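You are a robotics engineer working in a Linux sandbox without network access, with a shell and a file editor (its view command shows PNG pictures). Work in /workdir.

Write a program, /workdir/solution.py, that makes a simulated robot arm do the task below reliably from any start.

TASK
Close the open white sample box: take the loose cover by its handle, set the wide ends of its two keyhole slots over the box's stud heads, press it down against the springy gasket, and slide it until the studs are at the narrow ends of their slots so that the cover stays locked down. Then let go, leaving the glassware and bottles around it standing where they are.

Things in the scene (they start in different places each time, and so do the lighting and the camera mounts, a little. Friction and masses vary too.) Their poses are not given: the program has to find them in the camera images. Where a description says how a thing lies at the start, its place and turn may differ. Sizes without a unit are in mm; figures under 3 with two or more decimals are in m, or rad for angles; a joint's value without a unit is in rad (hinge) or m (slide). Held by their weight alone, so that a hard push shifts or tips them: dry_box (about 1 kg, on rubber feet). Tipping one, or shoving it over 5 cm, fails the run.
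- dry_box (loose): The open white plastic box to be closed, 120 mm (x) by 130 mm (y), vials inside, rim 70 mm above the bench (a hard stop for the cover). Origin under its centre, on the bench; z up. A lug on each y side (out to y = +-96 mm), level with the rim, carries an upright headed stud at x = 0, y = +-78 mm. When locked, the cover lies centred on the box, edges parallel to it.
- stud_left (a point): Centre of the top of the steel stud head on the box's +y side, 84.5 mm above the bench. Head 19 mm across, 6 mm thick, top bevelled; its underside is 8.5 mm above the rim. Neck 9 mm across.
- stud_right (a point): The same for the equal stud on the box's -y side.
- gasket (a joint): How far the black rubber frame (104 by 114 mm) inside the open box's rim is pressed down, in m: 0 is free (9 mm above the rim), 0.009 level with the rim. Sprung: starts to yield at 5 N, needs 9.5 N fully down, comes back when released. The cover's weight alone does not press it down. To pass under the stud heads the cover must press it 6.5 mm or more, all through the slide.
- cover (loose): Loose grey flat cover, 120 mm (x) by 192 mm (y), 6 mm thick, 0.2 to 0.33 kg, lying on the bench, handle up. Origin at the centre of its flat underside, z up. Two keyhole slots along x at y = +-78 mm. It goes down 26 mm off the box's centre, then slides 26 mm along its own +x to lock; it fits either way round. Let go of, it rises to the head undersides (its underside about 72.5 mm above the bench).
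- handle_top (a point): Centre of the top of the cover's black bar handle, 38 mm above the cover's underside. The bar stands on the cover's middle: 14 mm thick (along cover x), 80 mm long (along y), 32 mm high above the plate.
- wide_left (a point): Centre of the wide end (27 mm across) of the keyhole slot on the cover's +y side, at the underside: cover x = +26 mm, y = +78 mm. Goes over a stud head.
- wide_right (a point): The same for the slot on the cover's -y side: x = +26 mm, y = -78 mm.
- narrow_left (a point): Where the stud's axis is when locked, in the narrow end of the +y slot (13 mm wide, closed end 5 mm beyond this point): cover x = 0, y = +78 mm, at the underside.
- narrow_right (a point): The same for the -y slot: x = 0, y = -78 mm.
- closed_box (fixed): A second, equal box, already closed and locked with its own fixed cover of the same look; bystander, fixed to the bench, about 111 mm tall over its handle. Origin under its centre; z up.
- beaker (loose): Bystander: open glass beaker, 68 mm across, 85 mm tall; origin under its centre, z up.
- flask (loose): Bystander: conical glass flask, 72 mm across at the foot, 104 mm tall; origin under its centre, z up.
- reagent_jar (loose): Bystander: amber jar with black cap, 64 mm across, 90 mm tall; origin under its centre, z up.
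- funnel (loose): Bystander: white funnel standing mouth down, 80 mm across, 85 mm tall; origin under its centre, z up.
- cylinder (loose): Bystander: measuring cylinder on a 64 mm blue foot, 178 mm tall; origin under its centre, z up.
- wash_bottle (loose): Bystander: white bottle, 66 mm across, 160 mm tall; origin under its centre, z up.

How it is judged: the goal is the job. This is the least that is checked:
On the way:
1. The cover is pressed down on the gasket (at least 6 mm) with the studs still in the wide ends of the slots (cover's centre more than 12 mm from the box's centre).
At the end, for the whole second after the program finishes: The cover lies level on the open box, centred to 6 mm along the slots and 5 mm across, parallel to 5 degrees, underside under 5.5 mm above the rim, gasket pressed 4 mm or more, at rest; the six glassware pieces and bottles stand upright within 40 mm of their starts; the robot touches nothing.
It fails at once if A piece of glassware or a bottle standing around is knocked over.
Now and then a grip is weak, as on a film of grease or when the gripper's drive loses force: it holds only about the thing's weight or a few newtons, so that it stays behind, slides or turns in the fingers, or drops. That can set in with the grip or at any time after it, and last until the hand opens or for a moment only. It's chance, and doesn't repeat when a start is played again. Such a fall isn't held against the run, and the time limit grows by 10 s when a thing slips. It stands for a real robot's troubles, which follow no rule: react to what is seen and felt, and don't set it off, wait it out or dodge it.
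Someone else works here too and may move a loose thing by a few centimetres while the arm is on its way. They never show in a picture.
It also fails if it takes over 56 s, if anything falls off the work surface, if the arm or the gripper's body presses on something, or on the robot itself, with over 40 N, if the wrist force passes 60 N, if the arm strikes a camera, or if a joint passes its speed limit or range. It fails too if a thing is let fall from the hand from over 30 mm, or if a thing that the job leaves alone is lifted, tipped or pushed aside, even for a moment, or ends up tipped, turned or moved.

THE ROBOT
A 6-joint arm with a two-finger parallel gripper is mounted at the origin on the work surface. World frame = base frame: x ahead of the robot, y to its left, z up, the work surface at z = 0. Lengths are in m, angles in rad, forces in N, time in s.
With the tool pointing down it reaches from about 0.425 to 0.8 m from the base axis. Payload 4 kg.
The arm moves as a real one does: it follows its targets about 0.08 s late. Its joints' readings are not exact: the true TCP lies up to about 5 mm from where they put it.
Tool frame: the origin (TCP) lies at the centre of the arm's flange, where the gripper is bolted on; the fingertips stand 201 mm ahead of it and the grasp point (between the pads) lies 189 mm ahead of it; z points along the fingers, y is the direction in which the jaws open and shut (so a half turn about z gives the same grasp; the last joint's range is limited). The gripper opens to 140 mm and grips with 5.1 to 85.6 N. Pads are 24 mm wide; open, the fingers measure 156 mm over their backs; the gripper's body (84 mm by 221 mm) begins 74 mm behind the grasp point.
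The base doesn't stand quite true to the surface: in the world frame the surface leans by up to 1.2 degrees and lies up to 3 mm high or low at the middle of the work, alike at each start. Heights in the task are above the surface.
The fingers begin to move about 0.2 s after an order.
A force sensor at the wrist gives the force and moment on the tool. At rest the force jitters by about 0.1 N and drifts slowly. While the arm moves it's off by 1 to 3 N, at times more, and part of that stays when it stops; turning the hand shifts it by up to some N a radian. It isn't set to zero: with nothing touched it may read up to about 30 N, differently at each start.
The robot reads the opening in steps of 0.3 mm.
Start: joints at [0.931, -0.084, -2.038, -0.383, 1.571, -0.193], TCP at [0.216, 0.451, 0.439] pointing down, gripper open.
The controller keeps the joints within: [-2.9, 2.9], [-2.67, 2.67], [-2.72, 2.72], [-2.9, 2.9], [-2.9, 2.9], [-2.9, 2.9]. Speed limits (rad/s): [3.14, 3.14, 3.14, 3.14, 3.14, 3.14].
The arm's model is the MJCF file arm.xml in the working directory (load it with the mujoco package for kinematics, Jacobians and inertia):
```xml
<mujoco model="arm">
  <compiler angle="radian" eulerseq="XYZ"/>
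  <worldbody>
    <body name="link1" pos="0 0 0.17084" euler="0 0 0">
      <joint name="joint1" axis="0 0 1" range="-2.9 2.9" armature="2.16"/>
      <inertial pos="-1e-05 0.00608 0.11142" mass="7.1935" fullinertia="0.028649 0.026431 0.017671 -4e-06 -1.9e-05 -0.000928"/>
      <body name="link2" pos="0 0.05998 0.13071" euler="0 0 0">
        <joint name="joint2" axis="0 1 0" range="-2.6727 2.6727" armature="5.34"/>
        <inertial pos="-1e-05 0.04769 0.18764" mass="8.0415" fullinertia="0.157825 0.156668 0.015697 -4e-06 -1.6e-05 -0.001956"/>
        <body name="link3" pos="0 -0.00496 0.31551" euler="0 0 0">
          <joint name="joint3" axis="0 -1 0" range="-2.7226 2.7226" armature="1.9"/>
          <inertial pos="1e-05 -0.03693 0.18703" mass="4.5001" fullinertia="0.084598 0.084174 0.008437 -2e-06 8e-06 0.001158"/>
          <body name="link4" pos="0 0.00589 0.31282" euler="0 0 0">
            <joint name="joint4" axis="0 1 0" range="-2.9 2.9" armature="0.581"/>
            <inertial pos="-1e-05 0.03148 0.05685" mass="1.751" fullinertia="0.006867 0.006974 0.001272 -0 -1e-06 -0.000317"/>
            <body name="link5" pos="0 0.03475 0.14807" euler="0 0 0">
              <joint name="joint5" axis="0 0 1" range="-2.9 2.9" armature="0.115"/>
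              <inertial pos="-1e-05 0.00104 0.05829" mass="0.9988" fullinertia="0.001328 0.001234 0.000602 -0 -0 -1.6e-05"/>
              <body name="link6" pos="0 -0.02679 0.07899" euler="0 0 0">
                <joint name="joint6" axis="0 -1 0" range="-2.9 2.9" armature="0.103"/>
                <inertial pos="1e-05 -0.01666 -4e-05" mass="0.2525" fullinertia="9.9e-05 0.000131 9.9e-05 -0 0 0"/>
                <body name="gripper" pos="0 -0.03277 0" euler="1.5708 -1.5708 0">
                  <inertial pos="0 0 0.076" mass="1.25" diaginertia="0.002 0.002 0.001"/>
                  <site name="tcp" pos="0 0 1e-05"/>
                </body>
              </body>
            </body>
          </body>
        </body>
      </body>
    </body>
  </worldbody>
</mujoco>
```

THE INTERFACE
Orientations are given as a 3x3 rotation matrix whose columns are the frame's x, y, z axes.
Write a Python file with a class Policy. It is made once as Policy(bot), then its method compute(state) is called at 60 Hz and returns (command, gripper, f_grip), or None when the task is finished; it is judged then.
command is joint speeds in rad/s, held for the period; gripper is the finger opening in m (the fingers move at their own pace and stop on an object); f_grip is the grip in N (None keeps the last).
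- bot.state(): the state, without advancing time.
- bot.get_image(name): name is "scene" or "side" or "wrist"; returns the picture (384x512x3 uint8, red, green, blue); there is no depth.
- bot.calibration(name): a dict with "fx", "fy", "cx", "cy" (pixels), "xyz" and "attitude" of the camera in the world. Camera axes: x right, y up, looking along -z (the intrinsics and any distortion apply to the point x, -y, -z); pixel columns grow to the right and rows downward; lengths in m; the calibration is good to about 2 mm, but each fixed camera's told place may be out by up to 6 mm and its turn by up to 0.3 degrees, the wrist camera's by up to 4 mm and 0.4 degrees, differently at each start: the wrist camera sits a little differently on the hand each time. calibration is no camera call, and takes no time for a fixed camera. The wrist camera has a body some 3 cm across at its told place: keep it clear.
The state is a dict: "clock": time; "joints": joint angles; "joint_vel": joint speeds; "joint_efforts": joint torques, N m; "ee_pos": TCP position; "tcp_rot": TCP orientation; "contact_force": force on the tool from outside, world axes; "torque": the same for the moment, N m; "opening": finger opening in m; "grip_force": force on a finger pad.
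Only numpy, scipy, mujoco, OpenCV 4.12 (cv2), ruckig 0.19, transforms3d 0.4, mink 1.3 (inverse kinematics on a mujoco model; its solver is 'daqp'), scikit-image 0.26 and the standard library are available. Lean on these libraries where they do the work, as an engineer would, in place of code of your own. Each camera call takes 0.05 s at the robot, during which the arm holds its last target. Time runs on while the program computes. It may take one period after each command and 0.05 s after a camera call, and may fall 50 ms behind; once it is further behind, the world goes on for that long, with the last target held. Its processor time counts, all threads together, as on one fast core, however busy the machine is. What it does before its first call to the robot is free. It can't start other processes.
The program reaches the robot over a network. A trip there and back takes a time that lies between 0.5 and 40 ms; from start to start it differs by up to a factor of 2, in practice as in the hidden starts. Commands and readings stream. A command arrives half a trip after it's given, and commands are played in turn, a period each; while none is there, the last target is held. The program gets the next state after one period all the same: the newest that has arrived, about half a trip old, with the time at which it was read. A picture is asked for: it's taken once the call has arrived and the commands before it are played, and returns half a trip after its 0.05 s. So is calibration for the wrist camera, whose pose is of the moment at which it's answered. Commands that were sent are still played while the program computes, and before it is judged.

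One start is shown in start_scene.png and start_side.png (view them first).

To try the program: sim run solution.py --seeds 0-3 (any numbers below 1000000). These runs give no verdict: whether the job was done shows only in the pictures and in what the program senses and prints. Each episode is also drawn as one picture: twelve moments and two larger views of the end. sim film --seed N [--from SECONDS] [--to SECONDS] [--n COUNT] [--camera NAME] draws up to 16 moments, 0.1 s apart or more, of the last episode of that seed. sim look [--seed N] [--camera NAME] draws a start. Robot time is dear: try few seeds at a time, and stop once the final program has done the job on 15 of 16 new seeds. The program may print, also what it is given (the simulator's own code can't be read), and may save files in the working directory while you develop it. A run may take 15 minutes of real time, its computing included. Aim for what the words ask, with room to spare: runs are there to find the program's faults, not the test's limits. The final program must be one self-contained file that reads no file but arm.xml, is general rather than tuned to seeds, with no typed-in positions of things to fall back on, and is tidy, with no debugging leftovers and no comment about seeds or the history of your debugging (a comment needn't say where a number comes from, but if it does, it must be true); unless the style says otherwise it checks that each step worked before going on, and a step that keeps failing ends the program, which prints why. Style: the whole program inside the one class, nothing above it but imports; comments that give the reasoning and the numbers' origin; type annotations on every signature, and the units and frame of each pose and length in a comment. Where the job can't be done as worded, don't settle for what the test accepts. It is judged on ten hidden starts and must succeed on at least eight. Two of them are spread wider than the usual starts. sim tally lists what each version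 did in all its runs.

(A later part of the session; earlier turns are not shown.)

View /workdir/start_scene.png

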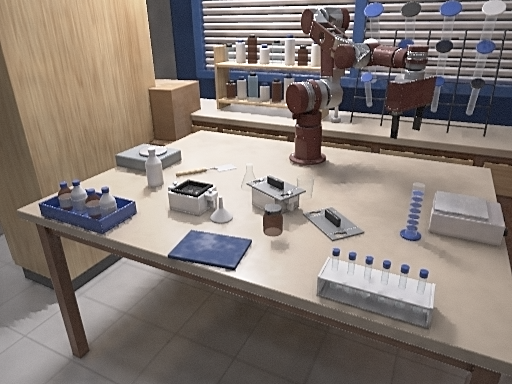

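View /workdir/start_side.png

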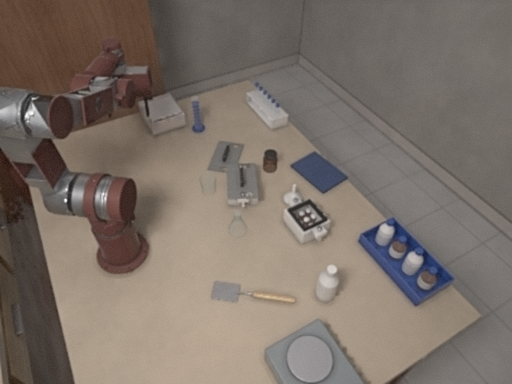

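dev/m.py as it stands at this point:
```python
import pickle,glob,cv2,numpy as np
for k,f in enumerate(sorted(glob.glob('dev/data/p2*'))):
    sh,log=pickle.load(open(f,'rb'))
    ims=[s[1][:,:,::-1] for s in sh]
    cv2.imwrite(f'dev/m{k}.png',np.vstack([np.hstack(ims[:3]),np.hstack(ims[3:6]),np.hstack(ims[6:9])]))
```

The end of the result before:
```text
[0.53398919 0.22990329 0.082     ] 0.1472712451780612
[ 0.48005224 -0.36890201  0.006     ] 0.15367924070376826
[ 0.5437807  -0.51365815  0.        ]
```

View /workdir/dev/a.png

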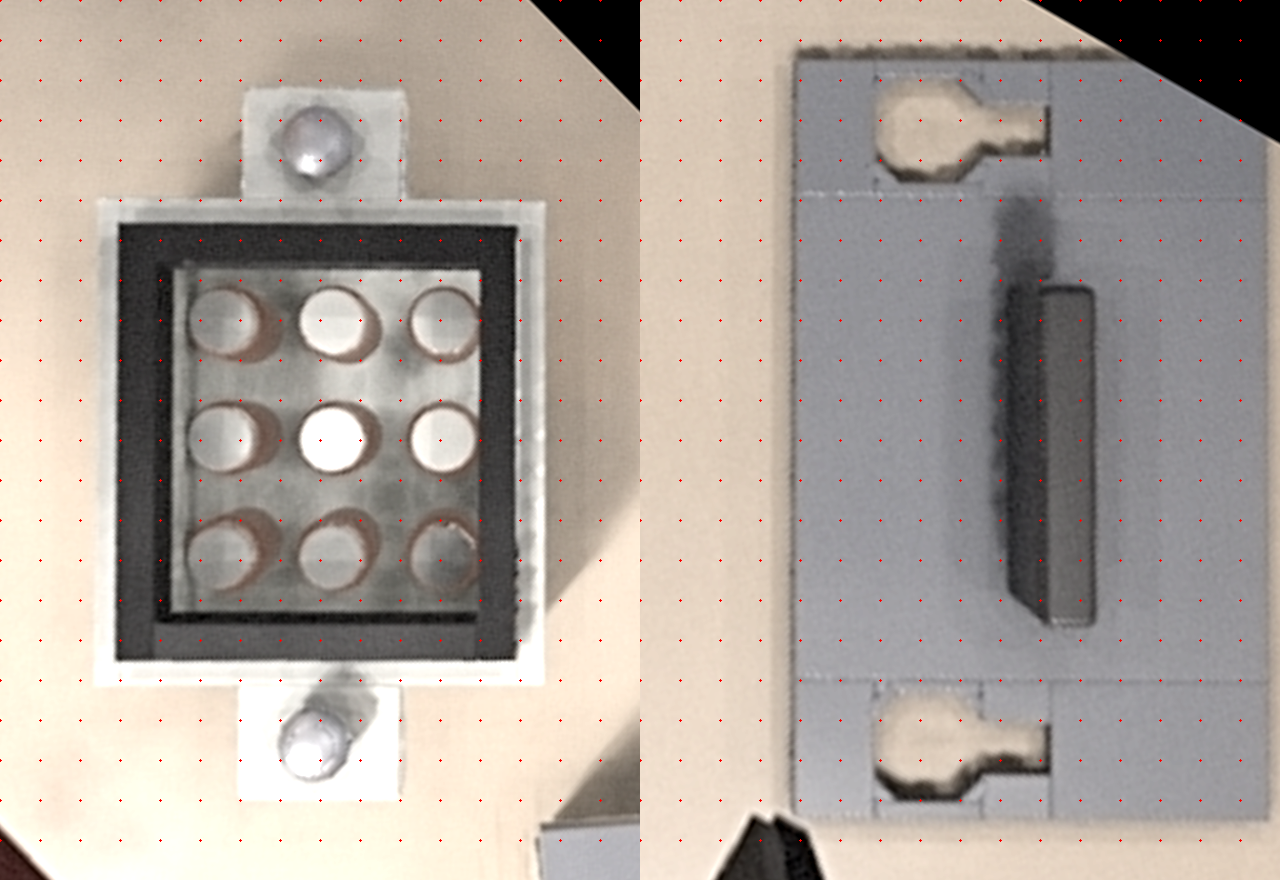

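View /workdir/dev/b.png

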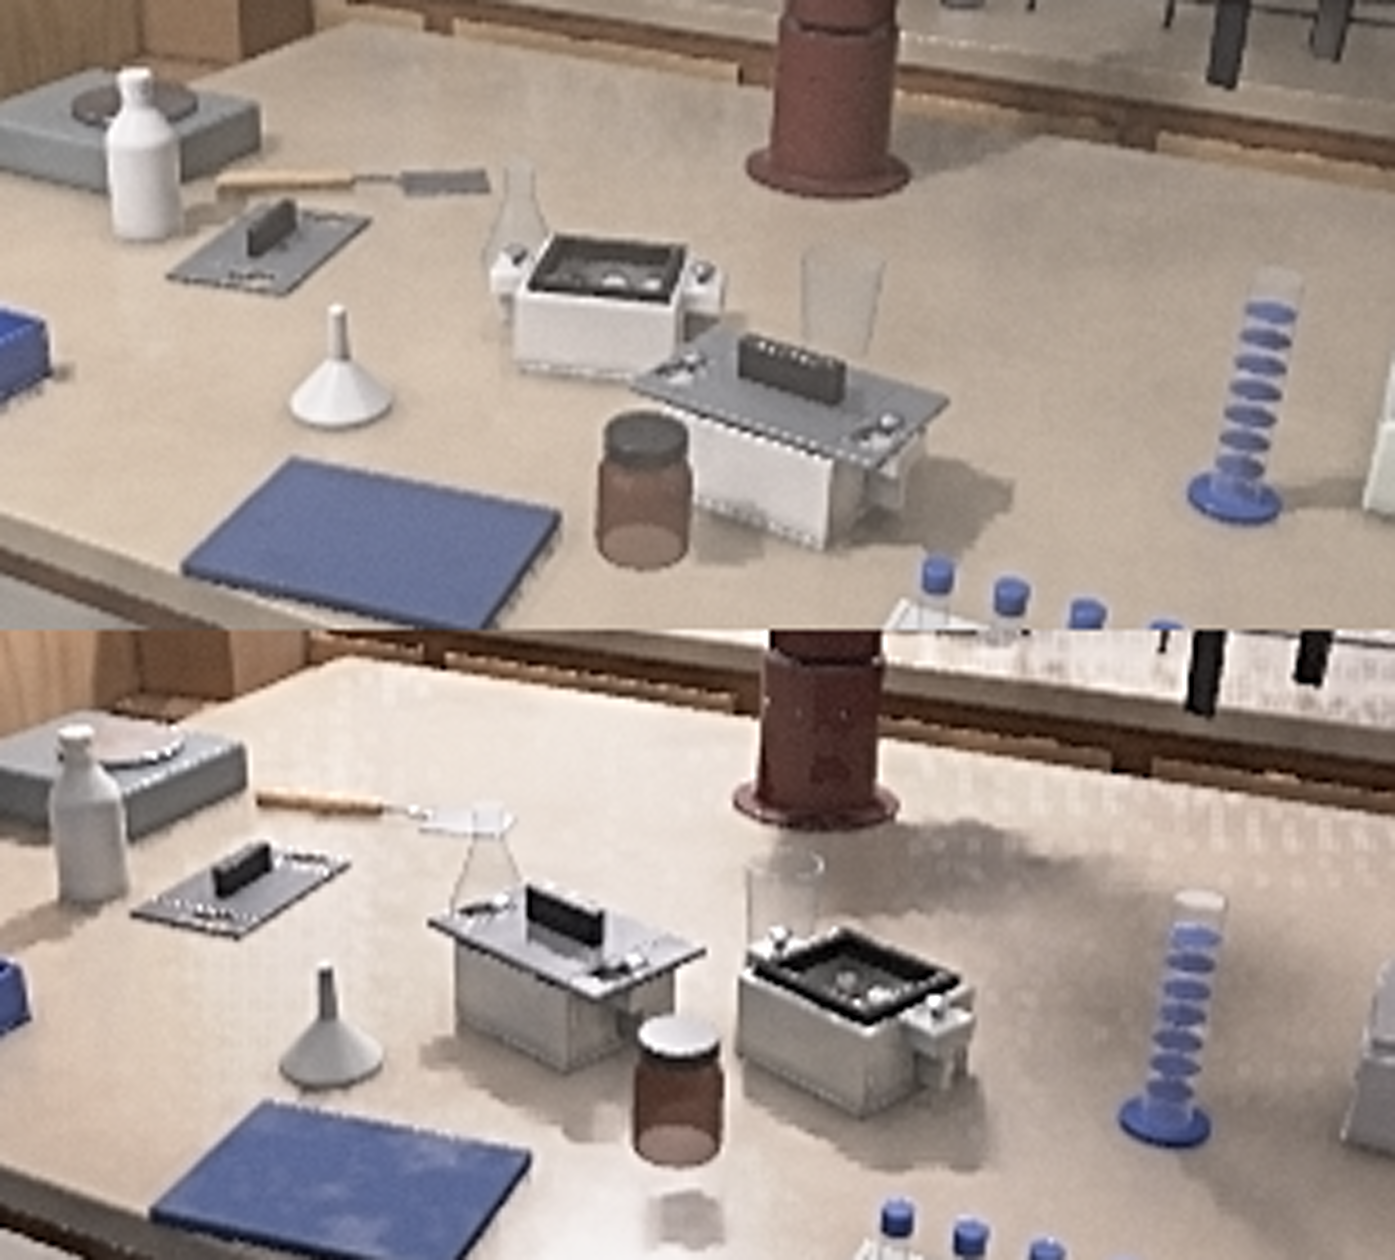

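```bash
cd /workdir; cat > dev/vision.txt <<'E'
    # ------------------------------------------------------------------ geometry

    @staticmethod
    def _pose(xyz: ArrayLike = (0, 0, 0), rotvec: ArrayLike = (0, 0, 0)) -> np.ndarray:
        """4x4 pose from a position (m) and a rotation vector (rad), both in the parent frame."""
        pose = np.eye(4)
        pose[:3, :3] = cv2.Rodrigues(np.asarray(rotvec, float))[0]
        pose[:3, 3] = xyz
        return pose

    @staticmethod
    def _apply(pose: np.ndarray, points: np.ndarray) -> np.ndarray:
        """Points (m) of a pose's own frame, expressed in its parent frame."""
        return points @ pose[:3, :3].T + pose[:3, 3]

    @staticmethod
    def _between(a: np.ndarray, b: np.ndarray) -> np.ndarray:
        """Pose b in the frame of pose a, as position (m) and rotation vector (rad)."""
        rel = np.linalg.inv(a) @ b
        return np.r_[rel[:3, 3], cv2.Rodrigues(rel[:3, :3])[0].ravel()]

    @staticmethod
    def _rect(hx: float, hy: float, cy: float = 0.0) -> np.ndarray:
        """Anticlockwise corners of a rectangle with half sizes hx, hy about (0, cy); any unit."""
        return np.array([(hx, cy - hy), (hx, cy + hy), (-hx, cy + hy), (-hx, cy - hy)], float)

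    @staticmethod
    def _ring(radius: float, cy: float = 0.0, count: int = 20) -> np.ndarray:
        """Anticlockwise points on a circle about (0, cy); any unit."""
        angle = np.arange(count) * 2 * np.pi / count
        return np.c_[radius * np.cos(angle), cy + radius * np.sin(angle)]

    @staticmethod
    def _edges(corners: np.ndarray, z: float, wall: float, dark: bool = False, step: float = 4.0) -> np.ndarray:
        """Sample the outline of a flat face that has its material on the left (mm in, m out).

        Rows, in the thing's own frame: x, y, z, outward normal x, y, height of the wall below the
        edge, and 1 if the face is known to be darker than what surrounds it.
        """
        rows = []
        for a, b in zip(corners, np.roll(corners, -1, axis=0)):
            length = np.linalg.norm(b - a)
            count = max(1, round(length / step))
            nx, ny = (b - a)[1] / length, -(b - a)[0] / length
            for t in (np.arange(count) + 0.5) / count:
                rows.append([*(a + t * (b - a)) / 1e3, z / 1e3, nx, ny, wall / 1e3, dark])
        return np.array(rows)

    def _build_models(self) -> None:
        """Edge models (m, each thing's own frame) from sizes in mm.

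        The sizes are the task's, except for the keyhole's octagonal outline, the gasket's 10 mm
        frame and the lugs' 42 mm width, which were measured in rectified wrist pictures.
        """
        half = np.array([(-5, 6.5), (13.4, 6.5), (20.4, 13.5), (31.6, 13.5), (39.5, 5.6)])
        keyhole = np.vstack([half, half[::-1] * (1, -1)])  # clockwise: the material is outside
        self.slot_edges = np.vstack([self._edges(keyhole + (0, y), 6, 6, step=3) for y in (78, -78)])
        self.cover_edges = np.vstack([self._edges(self._rect(60, 96), 6, 6), self.slot_edges,
                                      self._edges(self._rect(7, 40), 38, 32)])
        self.stud_edges = np.vstack([self._edges(self._ring(9.5, y), 82, 3.5) for y in (78, -78)])
        side = np.array([(60, 65), (21, 65), (21, 96), (-21, 96), (-21, 65), (-60, 65)], float)
        self.box_edges = np.vstack([self._edges(self._rect(52, 57), 79, 9, dark=True, step=2),
                                    self._edges(self._rect(42, 47)[::-1], 79, 70, dark=True),
                                    self._edges(np.vstack([side, -side]), 70, 70), self.stud_edges])

    # -------------------------------------------------------------------- vision

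    def _project(self, view: View, points: np.ndarray) -> np.ndarray:
        """Pixels (column, row) of world points (m)."""
        image = points @ view.projection[:, :3].T + view.projection[:, 3]
        return image[..., :2] / image[..., 2:]

    def _hide(self, view: View, points: np.ndarray, margin: int) -> None:
        """Mark the hull of some world points (m), grown by a margin (pixels), as hidden."""
        hull = cv2.convexHull(np.round(self._project(view, points)).astype(np.int32))
        cv2.fillConvexPoly(view.free, hull, 0)
        cv2.polylines(view.free, [hull], True, 0, 2 * margin)

    def _make_view(self, image: np.ndarray, calibration: dict, state: dict) -> View:
        """Bundle a wrist picture with its geometry and mask out the gripper."""
        eye = np.asarray(calibration["xyz"], float)  # m, world
        rotation = np.diag([1.0, -1.0, -1.0]) @ np.asarray(calibration["attitude"]).T
        lens = np.array([[calibration["fx"], 0, calibration["cx"]],
                         [0, calibration["fy"], calibration["cy"]], [0, 0, 1]])
        free = np.zeros(image.shape[:2], np.uint8)
        free[3:282, 3:-3] = 1  # the gripper's body and finger rails fill the rows below
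        # Dividing by the median brightness makes all contrast thresholds independent of exposure.
        scaled = image.astype(np.float32) / max(float(np.median(image[:282:4, ::4])), 1.0)
        view = self.View(cv2.GaussianBlur(scaled, (0, 0), 0.7), free,
                         lens @ np.c_[rotation, -rotation @ eye], eye, self._tool(state))
        for side in (1, -1):  # fingers (m, tool frame), drawn thicker towards their roots
            inner = state["opening"] / 2
            finger = [(x, side * (inner + y), z) for z, wide, thick in ((0.201, 0.012, 0.008), (0.13, 0.016, 0.016))
                      for x in (wide, -wide) for y in (0, thick)]
            self._hide(view, self._apply(view.tool, np.array(finger)), 10)
        return view

    def _edge_field(self, views: list[View], plane: np.ndarray, shape: tuple[int, int], cell: float,
                    contrast: float) -> np.ndarray:
        """Edges of the views redrawn on a plane (world pose of the grid's middle; cell in m).

        Each cell holds exp(2i * edge direction), fading out below the given contrast per cell.
        Things that lie in the plane coincide in all views, and others smear.
        """
        total, seen = np.zeros(shape, np.complex64), np.zeros(shape, np.float32)
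        grid = np.array([[cell, 0, -cell * (shape[1] // 2)], [0, cell, -cell * (shape[0] // 2)], [0, 0, 0], [0, 0, 1]])
        for view in views:
            warp = view.projection @ plane @ grid
            flat = cv2.warpPerspective(view.image, warp, shape[::-1], flags=cv2.WARP_INVERSE_MAP | cv2.INTER_LINEAR)
            free = cv2.erode(cv2.warpPerspective(view.free, warp, shape[::-1], flags=cv2.WARP_INVERSE_MAP), None)
            gx, gy = (cv2.Sobel(flat, -1, dx, 1 - dx, scale=1 / 8) for dx in (1, 0))
            xx, yy, xy = (cv2.transform(a * b, np.full((1, 3), 1 / 3)) for a, b in ((gx, gx), (gy, gy), (gx, gy)))
            total += (xx - yy + 2j * xy) * (free / (xx + yy + contrast ** 2))
            seen += free
        return total / np.maximum(seen, 1)

    def _templates(self, edges: np.ndarray, yaws: np.ndarray, shape: tuple[int, int], cell: float) -> np.ndarray:
        """Spectra of a flat edge model turned by each yaw (rad), for correlation with an edge field."""
        stack = np.zeros((len(yaws), *shape), np.complex64)
        for image, turn in zip(stack, np.exp(1j * yaws)):
            spot = (edges[:, 0] + 1j * edges[:, 1]) * turn / cell
            normal = (edges[:, 3] + 1j * edges[:, 4]) * turn
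            np.add.at(image, (np.round(spot.imag).astype(int), np.round(spot.real).astype(int)), normal ** 2)
        return np.conj(fft.fft2(stack / len(edges)))

    def _search(self, views: list[View], edges: np.ndarray, face: float, origins: list[np.ndarray],
                span: tuple[float, float], cell: float, yaws: np.ndarray, count: int) -> list[np.ndarray]:
        """The best few world poses of a model, by matching its face at height `face` (m, own frame).

        The model is slid within a patch (span: x and y size, m) of the xy plane of each world pose
        in `origins`, and turned in it by each yaw (rad).
        """
        shape = tuple(fft.next_fast_len(round(size / cell)) for size in span[::-1])
        templates = self._templates(edges[np.isclose(edges[:, 2], face)], yaws, shape, cell)
        found = []
        for origin in origins:
            field = self._edge_field(views, origin @ self._pose((0, 0, face)), shape, cell, 0.03)
            scores = fft.ifft2(templates * fft.fft2(field), overwrite_x=True).real
            best = scores.max(axis=0)
            for _ in range(count):
                row, col = np.unravel_index(best.argmax(), shape)
                place = (cell * (col - shape[1] // 2), cell * (row - shape[0] // 2), 0)
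                found.append((best[row, col], origin @ self._pose(place, (0, 0, yaws[scores[:, row, col].argmax()]))))
                cv2.circle(best, (int(col), int(row)), round(0.015 / cell), -1, -1)
        return [pose for _, pose in sorted(found, key=lambda item: -item[0])[:count]]

    def _measure(self, view: View, edges: np.ndarray, pose: np.ndarray, reach: int) -> tuple[np.ndarray, ...]:
        """Seek each visible model edge within `reach` pixels of where the world pose puts it.

        Returns the offsets (pixels), their derivatives by a small move of the model in its own
        frame (m, rad), and weights, which are 0 where no edge was found.
        """
        sight = self._apply(np.linalg.inv(pose), view.eye) - edges[:, :3]
        facing = np.sum(sight[:, :2] * edges[:, 3:5], axis=1) / sight[:, 2]
        # Where the wall below an edge shows, the outline is that wall's foot, which is less sharp.
        # The foot of a tall wall is lost in shadow and is left out.
        walled, tall = facing > 0, edges[:, 5] > 0.02
        local = edges[:, :3] - np.outer(walled * edges[:, 5], (0, 0, 1))
        world = self._apply(pose, local)
        pixel = self._project(view, world)
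        col, row = np.clip(np.round(pixel), 0, np.array(view.free.shape[::-1]) - 1).astype(int).T
        keep = (view.free[row, col] > 0) & ~(walled & tall)
        if not keep.any():
            return np.zeros(0), np.zeros((0, 6)), np.zeros(0)
        edges, local, world, pixel, facing = edges[keep], local[keep], world[keep], pixel[keep], facing[keep]
        # Pixels per metre along the model's axes, and from those the edge's normal in the picture.
        slope = np.stack([self._project(view, world + 1e-4 * axis) - pixel for axis in pose[:3, :3].T], axis=2) / 1e-4
        along = slope[:, :, 1] * edges[:, 3:4] - slope[:, :, 0] * edges[:, 4:5]
        normal = np.c_[-along[:, 1], along[:, 0]] / np.linalg.norm(along, axis=1, keepdims=True)
        steps = np.arange(-reach - 1, reach + 1.01, 0.5)
        line = (pixel[:, None] + steps[:, None] * normal[:, None]).astype(np.float32)
        profile = cv2.remap(view.image, line, None, cv2.INTER_CUBIC, borderMode=cv2.BORDER_REPLICATE)
        change, steps = profile[:, 2:] - profile[:, :-2], steps[1:-1]
        strength = np.sqrt(np.mean(change ** 2, axis=2))
        strength[(edges[:, 6:] > 0) & (change.sum(axis=2) < 0)] = 0
        before, here, after = strength[:, :-2], strength[:, 1:-1], strength[:, 2:]
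        merit = here * (here >= before) * (here > after) * np.exp(-0.5 * (steps[1:-1] / reach) ** 2)
        pick = np.arange(len(merit)), merit.argmax(axis=1)
        bend = np.maximum(2 * here[pick] - before[pick] - after[pick], 1e-9)
        offset = steps[1:-1][pick[1]] + np.clip(0.25 * (after[pick] - before[pick]) / bend, -0.5, 0.5)
        pull = np.einsum("ni,nij->nj", normal, slope)
        weight = (merit[pick] > 0.02) * np.where(facing > 0.1, 0.3, 1.0)  # the bench's grain stays under 0.02
        return offset, np.c_[pull, np.cross(local, pull)], weight

    def _fit(self, views: list[View], edges: np.ndarray, guess: np.ndarray, slack: ArrayLike,
             reaches: tuple[int, ...] = (6, 4, 3, 2, 2)) -> Fit:
        """Refine a world pose by robust least squares on the edges.

        `slack` is how far the guess may be off along and about the model's own axes (m, rad).
        """
        pose, prior = guess, 1 / np.asarray(slack, float) ** 2
        for reach in reaches:
            offset, jacobian, weight = map(np.concatenate, zip(*(self._measure(v, edges, pose, reach) for v in views)))
            back, step = self._between(pose, guess), np.zeros(6)
            for scale in (0.5 * reach, 0.3 * reach, 0.2 * reach):
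                weighted = jacobian.T * (weight / (1 + ((offset - jacobian @ step) / scale) ** 2))
                step = np.linalg.solve(weighted @ jacobian + np.diag(prior), weighted @ offset + prior * back)
            pose = pose @ self._pose(step[:3], step[3:])
        return self._rate(views, edges, pose)

    def _rate(self, views: list[View], edges: np.ndarray, pose: np.ndarray) -> Fit:
        """How well a model at a world pose agrees with the pictures."""
        offset, _, weight = map(np.concatenate, zip(*(self._measure(view, edges, pose, 3) for view in views)))
        hits = np.sum((weight > 0) & (np.abs(offset) < 1.0))
        return self.Fit(pose, hits / max(len(offset), 20), len(offset))

    def _fit_cover(self, views: list[View], guesses: list[np.ndarray], slack: ArrayLike) -> Fit:
        """Best cover pose (world) near any guess. Only the keyholes tell which way round it lies."""
        best = max((self._fit(views, self.cover_edges, guess, slack) for guess in guesses), key=lambda fit: fit.score)
        ways = (best.pose, best.pose @ self._pose(rotvec=(0, 0, np.pi)))
        pose = max(ways, key=lambda way: self._rate(views, self.slot_edges, way).score)
        return self._fit(views, self.cover_edges, pose, slack, (3, 2, 2))

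E
cat > dev/head.txt <<'E'
from __future__ import annotations
from typing import NamedTuple
import cv2, numpy as np
from numpy.typing import ArrayLike
from scipy import fft
class Policy:
    class View(NamedTuple):
        image: np.ndarray
        free: np.ndarray
        projection: np.ndarray
        eye: np.ndarray
        tool: np.ndarray
    class Fit(NamedTuple):
        pose: np.ndarray
        score: float
        count: int
    def _tool(s,st):
        T=np.eye(4);T[:3,:3]=st['tcp_rot'];T[:3,3]=st['ee_pos'];return T
E
cat dev/head.txt dev/vision.txt > dev/v.py
cat > dev/t1.py <<'E'
import sys;sys.path.insert(0,'dev')
from v import *
import pickle,glob,time
np.set_printoptions(precision=1,suppress=True,linewidth=150)
p=Policy();p._build_models()
def desc(f): T=f.pose; return f"{T[:3,3]*1e3} yaw {np.degrees(np.arctan2(T[1,0],T[0,0])):.1f} n {np.degrees(T[:2,2]).round(2).tolist()} s {f.score:.2f} {f.count}"
for k,f in enumerate(sorted(glob.glob('dev/data/p*'))):
    sh,_=pickle.load(open(f,'rb')); V=[p._make_view(*s[1:]) for s in sh[2:]]; S=V[:3]; print(f)
    out=[s[1][:,:,::-1].copy()*(0.5+.5*v.free[...,None]) for s,v in zip(sh[2:],V)]
    for name,e,face,z in [('box',p.box_edges,.079,0),('closed',p.cover_edges,.006,.0725),('cover',p.cover_edges,.006,0)]:
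        t=time.time(); G=p._search(S,e,face,[p._pose((.58,0,z))],(.7,1.3),.003,np.arange(36)*np.pi/36,4); t1=time.time()
        sl=[.02,.02,.01,.01,.01,.1]
        F=[p._fit(S,e,g,sl) for g in G]; b=max(F,key=lambda f:f.score)
        if name!='box': b=p._fit_cover(S,[b.pose],sl)
        print(name,desc(b),[round(float(x.score),2) for x in F],round(t1-t,2),round(time.time()-t1,2))
        for v,o in zip(V,out):
            r=p._fit([v],e,b.pose,[.02,.02,.02,.05,.05,.1],(8,6,4,3,2,2,2))
            if r.count>len(e)*.55:
                print('      ',desc(r))
                for u in p._project(v,p._apply(r.pose,e[:,:3])): cv2.circle(o,tuple(np.round(u).astype(int).tolist()),0,(0,255,0))
    cv2.imwrite(f'dev/m{k}.png',np.vstack([np.hstack(out[:3]),np.hstack(out[3:6])]))
E
OMP_NUM_THREADS=1 python dev/t1.py
```

View /workdir/dev/m5.png

```text
dev/data/p1_164147.pkl
box [ 478.6 -360.7   -1.7] yaw 157.9 n [0.07, -0.29] s 0.89 490 [0.89, 0.33, 0.32, 0.31] 0.21 0.04
       [ 477.8 -359.6   -1.9] yaw 157.5 n [0.88, -1.24] s 0.91 325
closed [512.8 313.5  72. ] yaw -31.5 n [0.16, -0.64] s 0.63 470 [0.53, 0.44, 0.36, 0.39] 0.1 0.05
       [511.2 313.9  66.5] yaw -31.3 n [1.48, -0.27] s 0.72 268
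       [509.3 319.   64.2] yaw -30.7 n [-0.51, -1.09] s 0.56 198
       [513.4 312.1  67.5] yaw -31.4 n [1.84, -0.02] s 0.76 244
cover [ 367.6 -648.1   -5.8] yaw 89.7 n [-0.14, -0.0] s 0.58 115 [0.49, 0.57, 0.41, 0.32] 0.11 0.04
dev/data/p1_164379.pkl
box [604.4  -5.1  -3.6] yaw 20.6 n [0.55, -0.34] s 0.77 1032 [0.77, 0.27, 0.49, 0.21] 0.12 0.07
       [601.7  -5.3  -5.4] yaw 20.3 n [1.79, -0.51] s 0.92 390
       [604.3  -6.3  -3.5] yaw 20.6 n [1.25, 0.5] s 0.90 339
       [602.1  -7.2  -6.5] yaw 20.3 n [1.95, -0.07] s 0.93 417
closed [447.9 380.   71.4] yaw 30.5 n [0.66, 1.13] s 0.68 299 [0.67, 0.36, 0.41, 0.23] 0.11 0.05
       [445.1 380.9  64.5] yaw 29.9 n [2.33, -0.33] s 0.75 254
cover [ 369.8 -642.3    2.4] yaw 89.7 n [0.12, 0.02] s 0.44 117 [0.44, 0.44, 0.25, 0.37] 0.11 0.03
dev/data/p1_165984.pkl
box [504.4 -23.8  -1.1] yaw 3.5 n [0.51, -0.3] s 0.86 799 [0.86, 0.34, 0.44, 0.58] 0.13 0.05
       [501.7 -24.5  -3.2] yaw 3.5 n [1.72, 0.15] s 0.88 390
       [504.2 -24.4  -0.3] yaw 3.5 n [1.23, -0.08] s 0.86 376
closed [434.  196.4  69.6] yaw 7.9 n [1.3, -0.17] s 0.73 392 [0.73, 0.41, 0.38, 0.53] 0.11 0.06
       [433.4 196.2  68.6] yaw 7.8 n [1.33, -0.43] s 0.85 251
cover [ 370.1 -645.     1.3] yaw 89.9 n [-0.0, -0.0] s 0.50 112 [0.46, 0.51, 0.45, 0.37] 0.14 0.04
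dev/data/p1_166060.pkl
box [408.4 351.4  -6.3] yaw 160.8 n [0.44, 0.07] s 0.86 398 [0.86, 0.54, 0.26, 0.48] 0.13 0.05
       [406.9 351.5  -6.9] yaw 160.8 n [1.42, 0.14] s 0.86 390
closed [ 445.2 -249.    65.7] yaw -35.8 n [1.76, -0.85] s 0.80 265 [0.65, 0.34, 0.37, 0.34] 0.15 0.07
       [ 444.7 -248.8   64.3] yaw -35.6 n [2.56, -0.62] s 0.79 229
cover [ 365.4 -645.6    2. ] yaw 90.0 n [0.07, 0.03] s 0.54 110 [0.45, 0.49, 0.46, 0.53] 0.13 0.06
dev/data/p2_163602.pkl
box [530.2 228.6  -5.2] yaw 157.9 n [0.72, 0.47] s 0.88 836 [0.88, 0.45, 0.53, 0.53] 0.12 0.07
       [528.2 227.5  -8.4] yaw 158.0 n [2.35, 1.1] s 0.95 435
       [528.2 228.6  -6.6] yaw 158.3 n [2.03, 1.26] s 0.82 381
       [529.1 228.7  -9.4] yaw 158.2 n [1.42, 1.13] s 0.93 422
closed [575.    6.1  68.1] yaw -17.7 n [1.17, 0.94] s 0.73 733 [0.61, 0.25, 0.34, 0.28] 0.11 0.06
       [575.2  -0.7  57.1] yaw -17.6 n [0.51, 2.09] s 0.72 225
       [573.7   5.8  61.5] yaw -17.8 n [2.11, 0.95] s 0.85 268
       [575.8   5.1  71.8] yaw -17.7 n [1.55, 1.88] s 0.76 241
       [575.2   8.5  62.8] yaw -17.9 n [2.69, -0.65] s 0.75 165
       [574.8   6.9  63.5] yaw -17.8 n [2.09, 1.51] s 0.71 273
cover [ 482.8 -386.4    3.9] yaw 93.5 n [1.11, 0.72] s 0.82 469 [0.81, 0.47, 0.57, 0.25] 0.13 0.07
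       [ 481.6 -390.1   -2.1] yaw 92.7 n [2.16, 1.58] s 0.86 205
       [ 483.1 -386.1    5.8] yaw 93.4 n [3.08, 1.21] s 0.84 264
       [ 483.5 -386.5   -1.8] yaw 93.2 n [2.62, 1.4] s 0.72 242
dev/data/p2_165999.pkl
box [512.3  -4.5  -1.8] yaw 16.5 n [0.54, -0.04] s 0.86 882 [0.86, 0.32, 0.44, 0.56] 0.12 0.07
       [511.   -4.7  -3.8] yaw 16.2 n [0.77, -0.26] s 0.92 390
       [513.3  -5.5  -1.5] yaw 16.2 n [0.26, 0.64] s 0.93 320
       [516.2  -0.8   3.3] yaw 15.9 n [-2.27, -2.08] s 0.78 285
closed [651.6 206.1  62.5] yaw -7.5 n [0.57, 1.42] s 0.62 632 [0.48, 0.32, 0.47, 0.37] 0.17 0.07
       [651.4 205.6  60.8] yaw -7.7 n [0.06, 1.85] s 0.84 264
       [652.2 209.   62. ] yaw -7.6 n [0.61, -1.36] s 0.90 284
cover [ 475.3 -375.7   -0.6] yaw 100.8 n [0.77, 0.02] s 0.55 474 [0.56, 0.44, 0.39, 0.47] 0.13 0.06
       [ 475.8 -379.4   -7.9] yaw 99.6 n [2.31, 2.07] s 0.84 213
       [ 481.2 -372.4   18.7] yaw 100.9 n [0.7, 0.87] s 0.77 264
       [ 480.3 -375.     4.4] yaw 100.2 n [1.82, 0.78] s 0.69 240
[ WARN:0@0.982] global loadsave.cpp:1063 imwrite_ Unsupported depth image for selected encoder is fallbacked to CV_8U.
```

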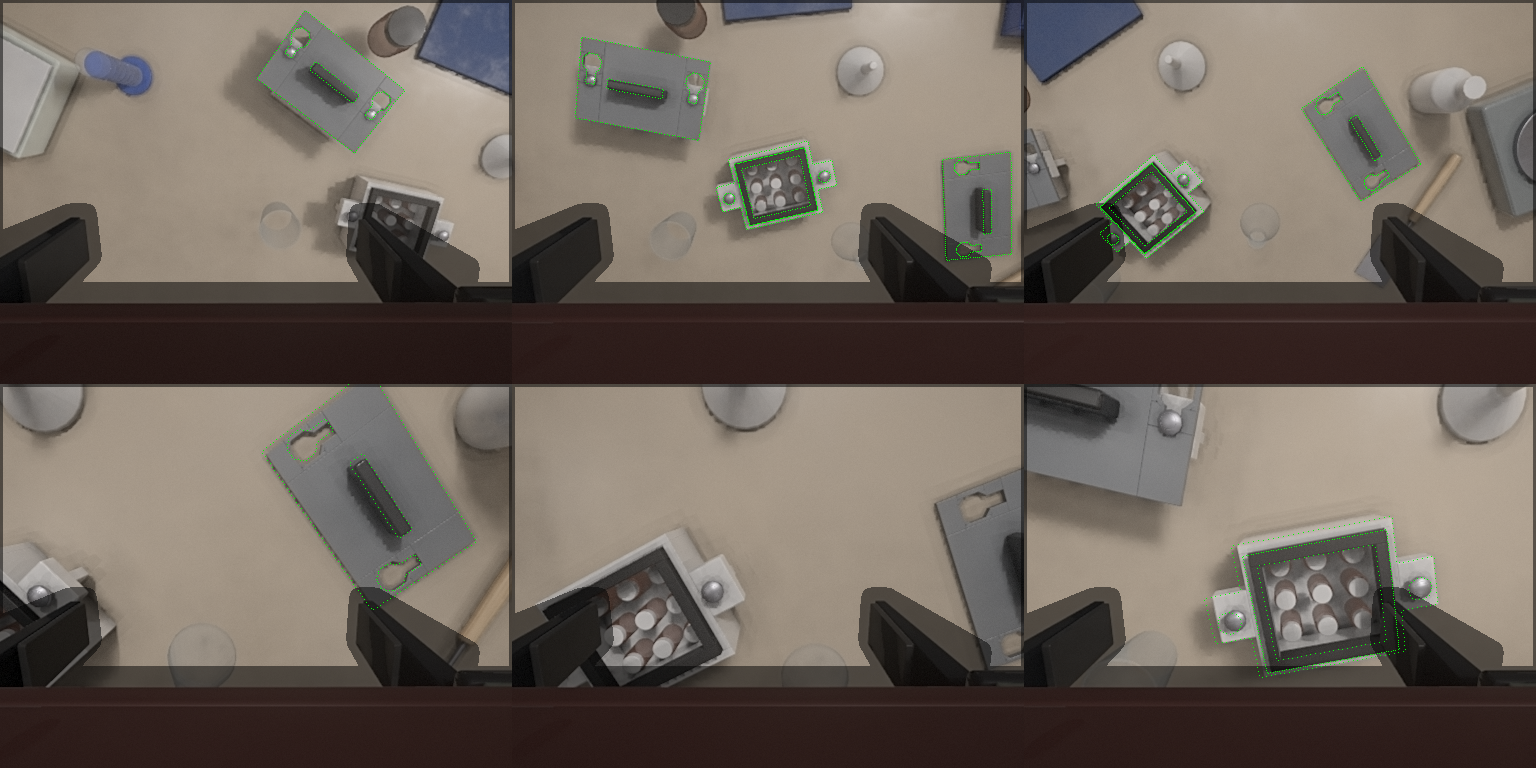

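```bash
cd /workdir; cat > dev/t2.py <<'E'
import sys;sys.path.insert(0,'dev')
from v import *
import pickle,glob,time
from scipy.optimize import least_squares
np.set_printoptions(precision=2,suppress=True,linewidth=150)
p=Policy();p._build_models()
def mk(s,x):
    c=dict(s[2]); D=p._pose(x[:3],x[3:6]); c['xyz']=c['xyz']+c['attitude']@D[:3,3]; c['attitude']=c['attitude']@D[:3,:3]
    K=np.array([[c['fx']*(1+x[7]),0,c['cx']],[0,c['fy']*(1+x[7]),c['cy']],[0,0,1]]); c['fx']=K[0,0];c['fy']=K[1,1]
    m=cv2.initUndistortRectifyMap(K,np.array([x[6],0,0,0]),None,K,(512,384),cv2.CV_32FC1)
    return p._make_view(cv2.remap(s[1],*m,cv2.INTER_CUBIC,borderMode=cv2.BORDER_REPLICATE),c,s[3])
for k,f in enumerate(sorted(glob.glob('dev/data/p*'))):
    sh,_=pickle.load(open(f,'rb')); V=[p._make_view(*s[1:]) for s in sh[2:]]; S=V[:3]; print(f)
    O=[]
    for name,e,face,z in [('box',p.box_edges,.079,0),('closed',p.cover_edges,.006,.0725)]:
        G=p._search(S,e,face,[p._pose((.58,0,z))],(.7,1.3),.003,np.arange(36)*np.pi/36,1); sl=[.02,.02,.01,.03,.03,.1]
        O.append([e,(p._fit(V,e,G[0],sl) if name=='box' else p._fit_cover(V,G,sl)).pose])
    for free in (0,1):
      x=np.zeros(8); h=np.array([1e-4]*3+[1e-3]*3+[3e-3,1e-3]); sig=np.array([.003]*3+[.005]*3+[.2,.02 if free else 1e-6])
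      for it in range(10):
        V=[mk(s,x) for s in sh[2:]]; A=[];b=[];W=[]
        for v,s in zip(V,sh[2:]):
            for j,(e,T) in enumerate(O):
                off,J,w=p._measure(v,e,T,3 if it<6 else 2)
                if not len(off): continue
                # camera params via J: moving camera == moving object the other way
                c=s[2]; C=np.eye(4);C[:3,:3]=c['attitude'];C[:3,3]=c['xyz']; 
                Jc=np.zeros((len(off),8))
                for i in range(6):
                    d=np.zeros(6);d[i]=1e-4; Jc[:,i]=J@p._between(T,C@p._pose(-d[:3],-d[3:])@np.linalg.inv(C)@T)/1e-4
                # recover pixel positions / normals
                pull=J[:,:3]; 
                sight=p._apply(np.linalg.inv(T),v.eye)-e[:,:3]; wl=np.sum(sight[:,:2]*e[:,3:5],1)/sight[:,2]>0
                loc=e[:,:3]-np.outer(wl*e[:,5],(0,0,1)); px=p._project(v,p._apply(T,loc)); cc,rr=np.clip(np.round(px),0,[511,383]).astype(int).T
                kp=(v.free[rr,cc]>0)&~(wl&(e[:,5]>.02)); q=(p._apply(T,loc[kp])-c['xyz'])@c['attitude']; pc=pull@T[:3,:3].T@c['attitude']
                rad=(pc[:,:2]*q[:,:2]).sum(1); r2=(q[:,:2]**2).sum(1)/q[:,2]**2
                Jc[:,6]=rad*r2; Jc[:,7]=rad
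                Jo=np.zeros((len(off),12)); Jo[:,6*j:6*j+6]=J
                A.append(np.c_[Jc,Jo]);b.append(off);W.append(w*(w>.5)/(1+(off/.6)**2))
        A=np.vstack(A);b=np.concatenate(b);W=np.concatenate(W); P=np.r_[1/sig**2,np.ones(12)]
        d=np.linalg.solve(A.T*W@A+np.diag(P),A.T@(W*b)-P*np.r_[x,np.zeros(12)]); x+=d[:8]
        for j in range(2): O[j][1]=O[j][1]@p._pose(d[8+6*j:11+6*j],d[11+6*j:14+6*j])
      print(x[:3]*1e3,np.degrees(x[3:6]),'k1 %.3f f %.4f'%(x[6],x[7]),'med %.2f'%np.median(abs(b[W>0])),[(o[1][2,3].round(4).item(),np.degrees(o[1][:2,2])) for o in O])
E
OMP_NUM_THREADS=1 python dev/t2.py
```

```text
dev/data/p1_164147.pkl
[-0.44  0.67  0.15] [ 0.21 -0.52 -0.13] k1 0.007 f 0.0000 med 0.20 [(-0.0026, array([ 0.93, -0.7 ])), (0.0654, array([1.37, 0.62]))]
[-0.34 -0.68 -0.14] [ 0.22 -0.51 -0.11] k1 0.007 f 0.0037 med 0.19 [(-0.0033, array([ 0.79, -0.86])), (0.0643, array([1.39, 0.65]))]
dev/data/p1_164379.pkl
[0.65 1.65 0.42] [ 0.18 -0.29  0.07] k1 0.002 f -0.0000 med 0.18 [(-0.006, array([1.22, 0.49])), (0.065, array([1.94, 0.43]))]
[0.41 1.63 0.4 ] [ 0.15 -0.29  0.07] k1 0.005 f -0.0008 med 0.20 [(-0.0058, array([1.35, 0.52])), (0.0664, array([ 2.41, -0.75]))]
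dev/data/p1_165984.pkl
[-0.09  0.45  0.12] [ 0.14 -0.39 -0.07] k1 -0.001 f -0.0000 med 0.15 [(-0.003, array([1.45, 0.32])), (0.069, array([ 1.14, -0.37]))]
[-0.14  0.11  0.05] [ 0.15 -0.4  -0.07] k1 -0.004 f -0.0011 med 0.14 [(-0.0022, array([1.43, 0.23])), (0.0696, array([ 1.29, -0.58]))]
dev/data/p1_166060.pkl
[-0.82  0.47  0.11] [ 0.1  -0.07 -0.1 ] k1 0.024 f 0.0000 med 0.15 [(-0.01, array([0.7 , 1.04])), (0.0634, array([ 2.41, -0.48]))]
[-0.77  0.46  0.11] [ 0.11 -0.07 -0.09] k1 0.024 f 0.0012 med 0.16 [(-0.0105, array([0.6 , 1.04])), (0.0628, array([ 2.36, -0.5 ]))]
dev/data/p2_163602.pkl
[0.75 5.01 0.96] [0.11 0.12 0.09] k1 0.005 f 0.0000 med 0.22 [(-0.0097, array([1.65, 0.85])), (0.063, array([1.61, 0.39]))]
[-1.86 -5.56 -1.17] [ 1.28 -0.02  0.21] k1 -0.005 f -0.0045 med 0.33 [(-0.0097, array([-0.26,  0.23])), (0.0638, array([0.51, 0.62]))]
dev/data/p2_165999.pkl
[1.42 3.71 0.83] [ 0.01 -0.32 -0.19] k1 -0.005 f 0.0000 med 0.20 [(-0.0046, array([0.59, 0.31])), (0.0641, array([-0.35,  0.69]))]
[0.52 2.66 0.63] [ 0.01 -0.33 -0.11] k1 -0.012 f 0.0004 med 0.25 [(-0.0038, array([0.12, 0.58])), (0.0638, array([0.11, 1.17]))]
```

```bash
cd /workdir; cat > dev/t3.py <<'E'
import sys;sys.path.insert(0,'dev')
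from v import *
import pickle,glob,time
np.set_printoptions(precision=2,suppress=True,linewidth=150)
p=Policy();p._build_models()
G={'jar':((0,32),(90,28)),'funnel':((0,40),(85,6)),'cyl':((4,32),(178,19)),'bottle':((0,33),(105,33),(160,14)),'beaker':((0,32),(85,34)),'flask':((0,36),(104,14))}
outs=[]
for k,f in enumerate(sorted(glob.glob('dev/data/p*'))):
    sh,_=pickle.load(open(f,'rb')); V=[p._make_view(*s[1:]) for s in sh[2:]]; S=V[:3]; print(f)
    cell=.0025;shape=(540,270); t=time.time()
    out=[s[1][:300,:,::-1].copy() for s in sh[2:5]]
    for n,rings in G.items():
        sc=1
        for z,r in rings:
            F=p._edge_field(S,p._pose((.58,0,z/1e3-.004)),shape,cell,.012)
            T=p._templates(p._edges(p._ring(r,count=48),z,0),np.zeros(1),shape,cell)[0]
            sc=sc*np.maximum(cv2.GaussianBlur(fft.ifft2(T*fft.fft2(F)).real,(0,0),1),0)**(1/len(rings))
        res=[]
        for i in range(3):
            r_,c_=np.unravel_index(sc.argmax(),shape); xy=np.array([.58+cell*(c_-135),cell*(r_-270)]); res.append((xy,round(float(sc[r_,c_]),2))); cv2.circle(sc,(int(c_),int(r_)),16,0,-1)
        print(n,res)
        for v,o in zip(S,out):
            for z,r in rings:
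                for u in p._project(v,np.c_[p._ring(r)/1e3+res[0][0],np.full(20,z/1e3-.004)]): cv2.circle(o,tuple(np.round(u).astype(int).tolist()),0,(0,255,0))
            cv2.putText(o,n,tuple(np.round(u+10).astype(int).tolist()),0,.4,(0,0,255))
    print(time.time()-t); outs.append(np.hstack(out))
cv2.imwrite('dev/a.png',np.vstack(outs[1:]))
E
OMP_NUM_THREADS=1 python dev/t3.py
```

View /workdir/dev/a.png

```text
dev/data/p1_164147.pkl
jar [(array([0.7 , 0.17]), 0.62), (array([ 0.51, -0.51]), 0.38), (array([ 0.55, -0.41]), 0.3)]
funnel [(array([ 0.71, -0.08]), 0.47), (array([ 0.46, -0.34]), 0.35), (array([ 0.49, -0.56]), 0.25)]
cyl [(array([0.51, 0.52]), 0.46), (array([ 0.52, -0.49]), 0.35), (array([ 0.54, -0.43]), 0.33)]
bottle [(array([ 0.52, -0.51]), 0.44), (array([0.7 , 0.15]), 0.26), (array([ 0.56, -0.4 ]), 0.23)]
beaker [(array([0.7 , 0.17]), 0.47), (array([ 0.51, -0.52]), 0.44), (array([ 0.55, -0.41]), 0.28)]
flask [(array([0.52, 0.52]), 0.31), (array([ 0.5 , -0.54]), 0.31), (array([ 0.51, -0.49]), 0.31)]
0.2604501247406006
dev/data/p1_164379.pkl
jar [(array([0.71, 0.17]), 0.6), (array([ 0.49, -0.46]), 0.3), (array([0.47, 0.5 ]), 0.25)]
funnel [(array([ 0.71, -0.13]), 0.41), (array([ 0.49, -0.47]), 0.27), (array([ 0.42, -0.22]), 0.23)]
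cyl [(array([0.54, 0.5 ]), 0.45), (array([0.57, 0.44]), 0.33), (array([ 0.49, -0.45]), 0.33)]
bottle [(array([ 0.49, -0.46]), 0.42), (array([0.72, 0.15]), 0.23), (array([0.42, 0.38]), 0.22)]
beaker [(array([0.71, 0.17]), 0.45), (array([ 0.48, -0.46]), 0.35), (array([ 0.7 , -0.14]), 0.3)]
flask [(array([ 0.7 , -0.13]), 0.38), (array([ 0.47, -0.48]), 0.3), (array([0.54, 0.52]), 0.29)]
0.23877310752868652
dev/data/p1_165984.pkl
jar [(array([0.7 , 0.14]), 0.6), (array([ 0.55, -0.48]), 0.45), (array([0.44, 0.27]), 0.27)]
funnel [(array([ 0.71, -0.14]), 0.35), (array([ 0.55, -0.48]), 0.28), (array([ 0.51, -0.01]), 0.25)]
cyl [(array([0.48, 0.46]), 0.47), (array([ 0.55, -0.48]), 0.31), (array([0.67, 0.08]), 0.3)]
bottle [(array([ 0.55, -0.48]), 0.5), (array([0.71, 0.13]), 0.23), (array([ 0.71, -0.12]), 0.2)]
beaker [(array([ 0.55, -0.49]), 0.47), (array([0.7 , 0.14]), 0.47), (array([ 0.7 , -0.13]), 0.28)]
flask [(array([ 0.54, -0.51]), 0.5), (array([ 0.71, -0.14]), 0.34), (array([0.71, 0.15]), 0.32)]
0.23846220970153809
dev/data/p1_166060.pkl
jar [(array([0.71, 0.14]), 0.62), (array([ 0.51, -0.51]), 0.44), (array([0.7 , 0.08]), 0.39)]
funnel [(array([ 0.69, -0.18]), 0.38), (array([ 0.49, -0.56]), 0.28), (array([0.41, 0.38]), 0.26)]
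cyl [(array([0.7 , 0.07]), 0.42), (array([0.52, 0.48]), 0.39), (array([ 0.52, -0.49]), 0.36)]
bottle [(array([ 0.51, -0.51]), 0.48), (array([0.7 , 0.07]), 0.28), (array([0.71, 0.14]), 0.25)]
beaker [(array([0.71, 0.14]), 0.47), (array([ 0.51, -0.52]), 0.46), (array([0.4 , 0.33]), 0.37)]
flask [(array([ 0.5 , -0.54]), 0.45), (array([ 0.68, -0.17]), 0.36), (array([0.7 , 0.07]), 0.33)]
0.2593705654144287
dev/data/p2_163602.pkl
jar [(array([0.7 , 0.17]), 0.62), (array([0.52, 0.45]), 0.34), (array([ 0.55, -0.51]), 0.29)]
funnel [(array([ 0.72, -0.12]), 0.43), (array([ 0.41, -0.15]), 0.36), (array([ 0.55, -0.55]), 0.24)]
cyl [(array([0.52, 0.46]), 0.6), (array([0.49, 0.51]), 0.26), (array([ 0.55, -0.5 ]), 0.25)]
bottle [(array([ 0.55, -0.51]), 0.43), (array([0.52, 0.46]), 0.39), (array([ 0.7, -0.1]), 0.22)]
beaker [(array([0.7 , 0.17]), 0.46), (array([ 0.55, -0.52]), 0.37), (array([0.37, 0.11]), 0.36)]
flask [(array([ 0.41, -0.16]), 0.45), (array([ 0.71, -0.12]), 0.4), (array([ 0.55, -0.54]), 0.38)]
0.24280166625976562
dev/data/p2_165999.pkl
jar [(array([0.77, 0.15]), 0.47), (array([0.51, 0.51]), 0.31), (array([ 0.51, -0.51]), 0.28)]
funnel [(array([ 0.71, -0.14]), 0.44), (array([ 0.4 , -0.15]), 0.29), (array([ 0.49, -0.52]), 0.27)]
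cyl [(array([0.51, 0.49]), 0.45), (array([ 0.51, -0.5 ]), 0.29), (array([0.52, 0.06]), 0.28)]
bottle [(array([ 0.51, -0.51]), 0.42), (array([0.51, 0.5 ]), 0.35), (array([0.52, 0.06]), 0.2)]
beaker [(array([0.77, 0.15]), 0.37), (array([ 0.5 , -0.52]), 0.36), (array([ 0.69, -0.12]), 0.33)]
flask [(array([0.51, 0.52]), 0.38), (array([ 0.49, -0.53]), 0.33), (array([ 0.68, -0.14]), 0.31)]
0.23808765411376953
```

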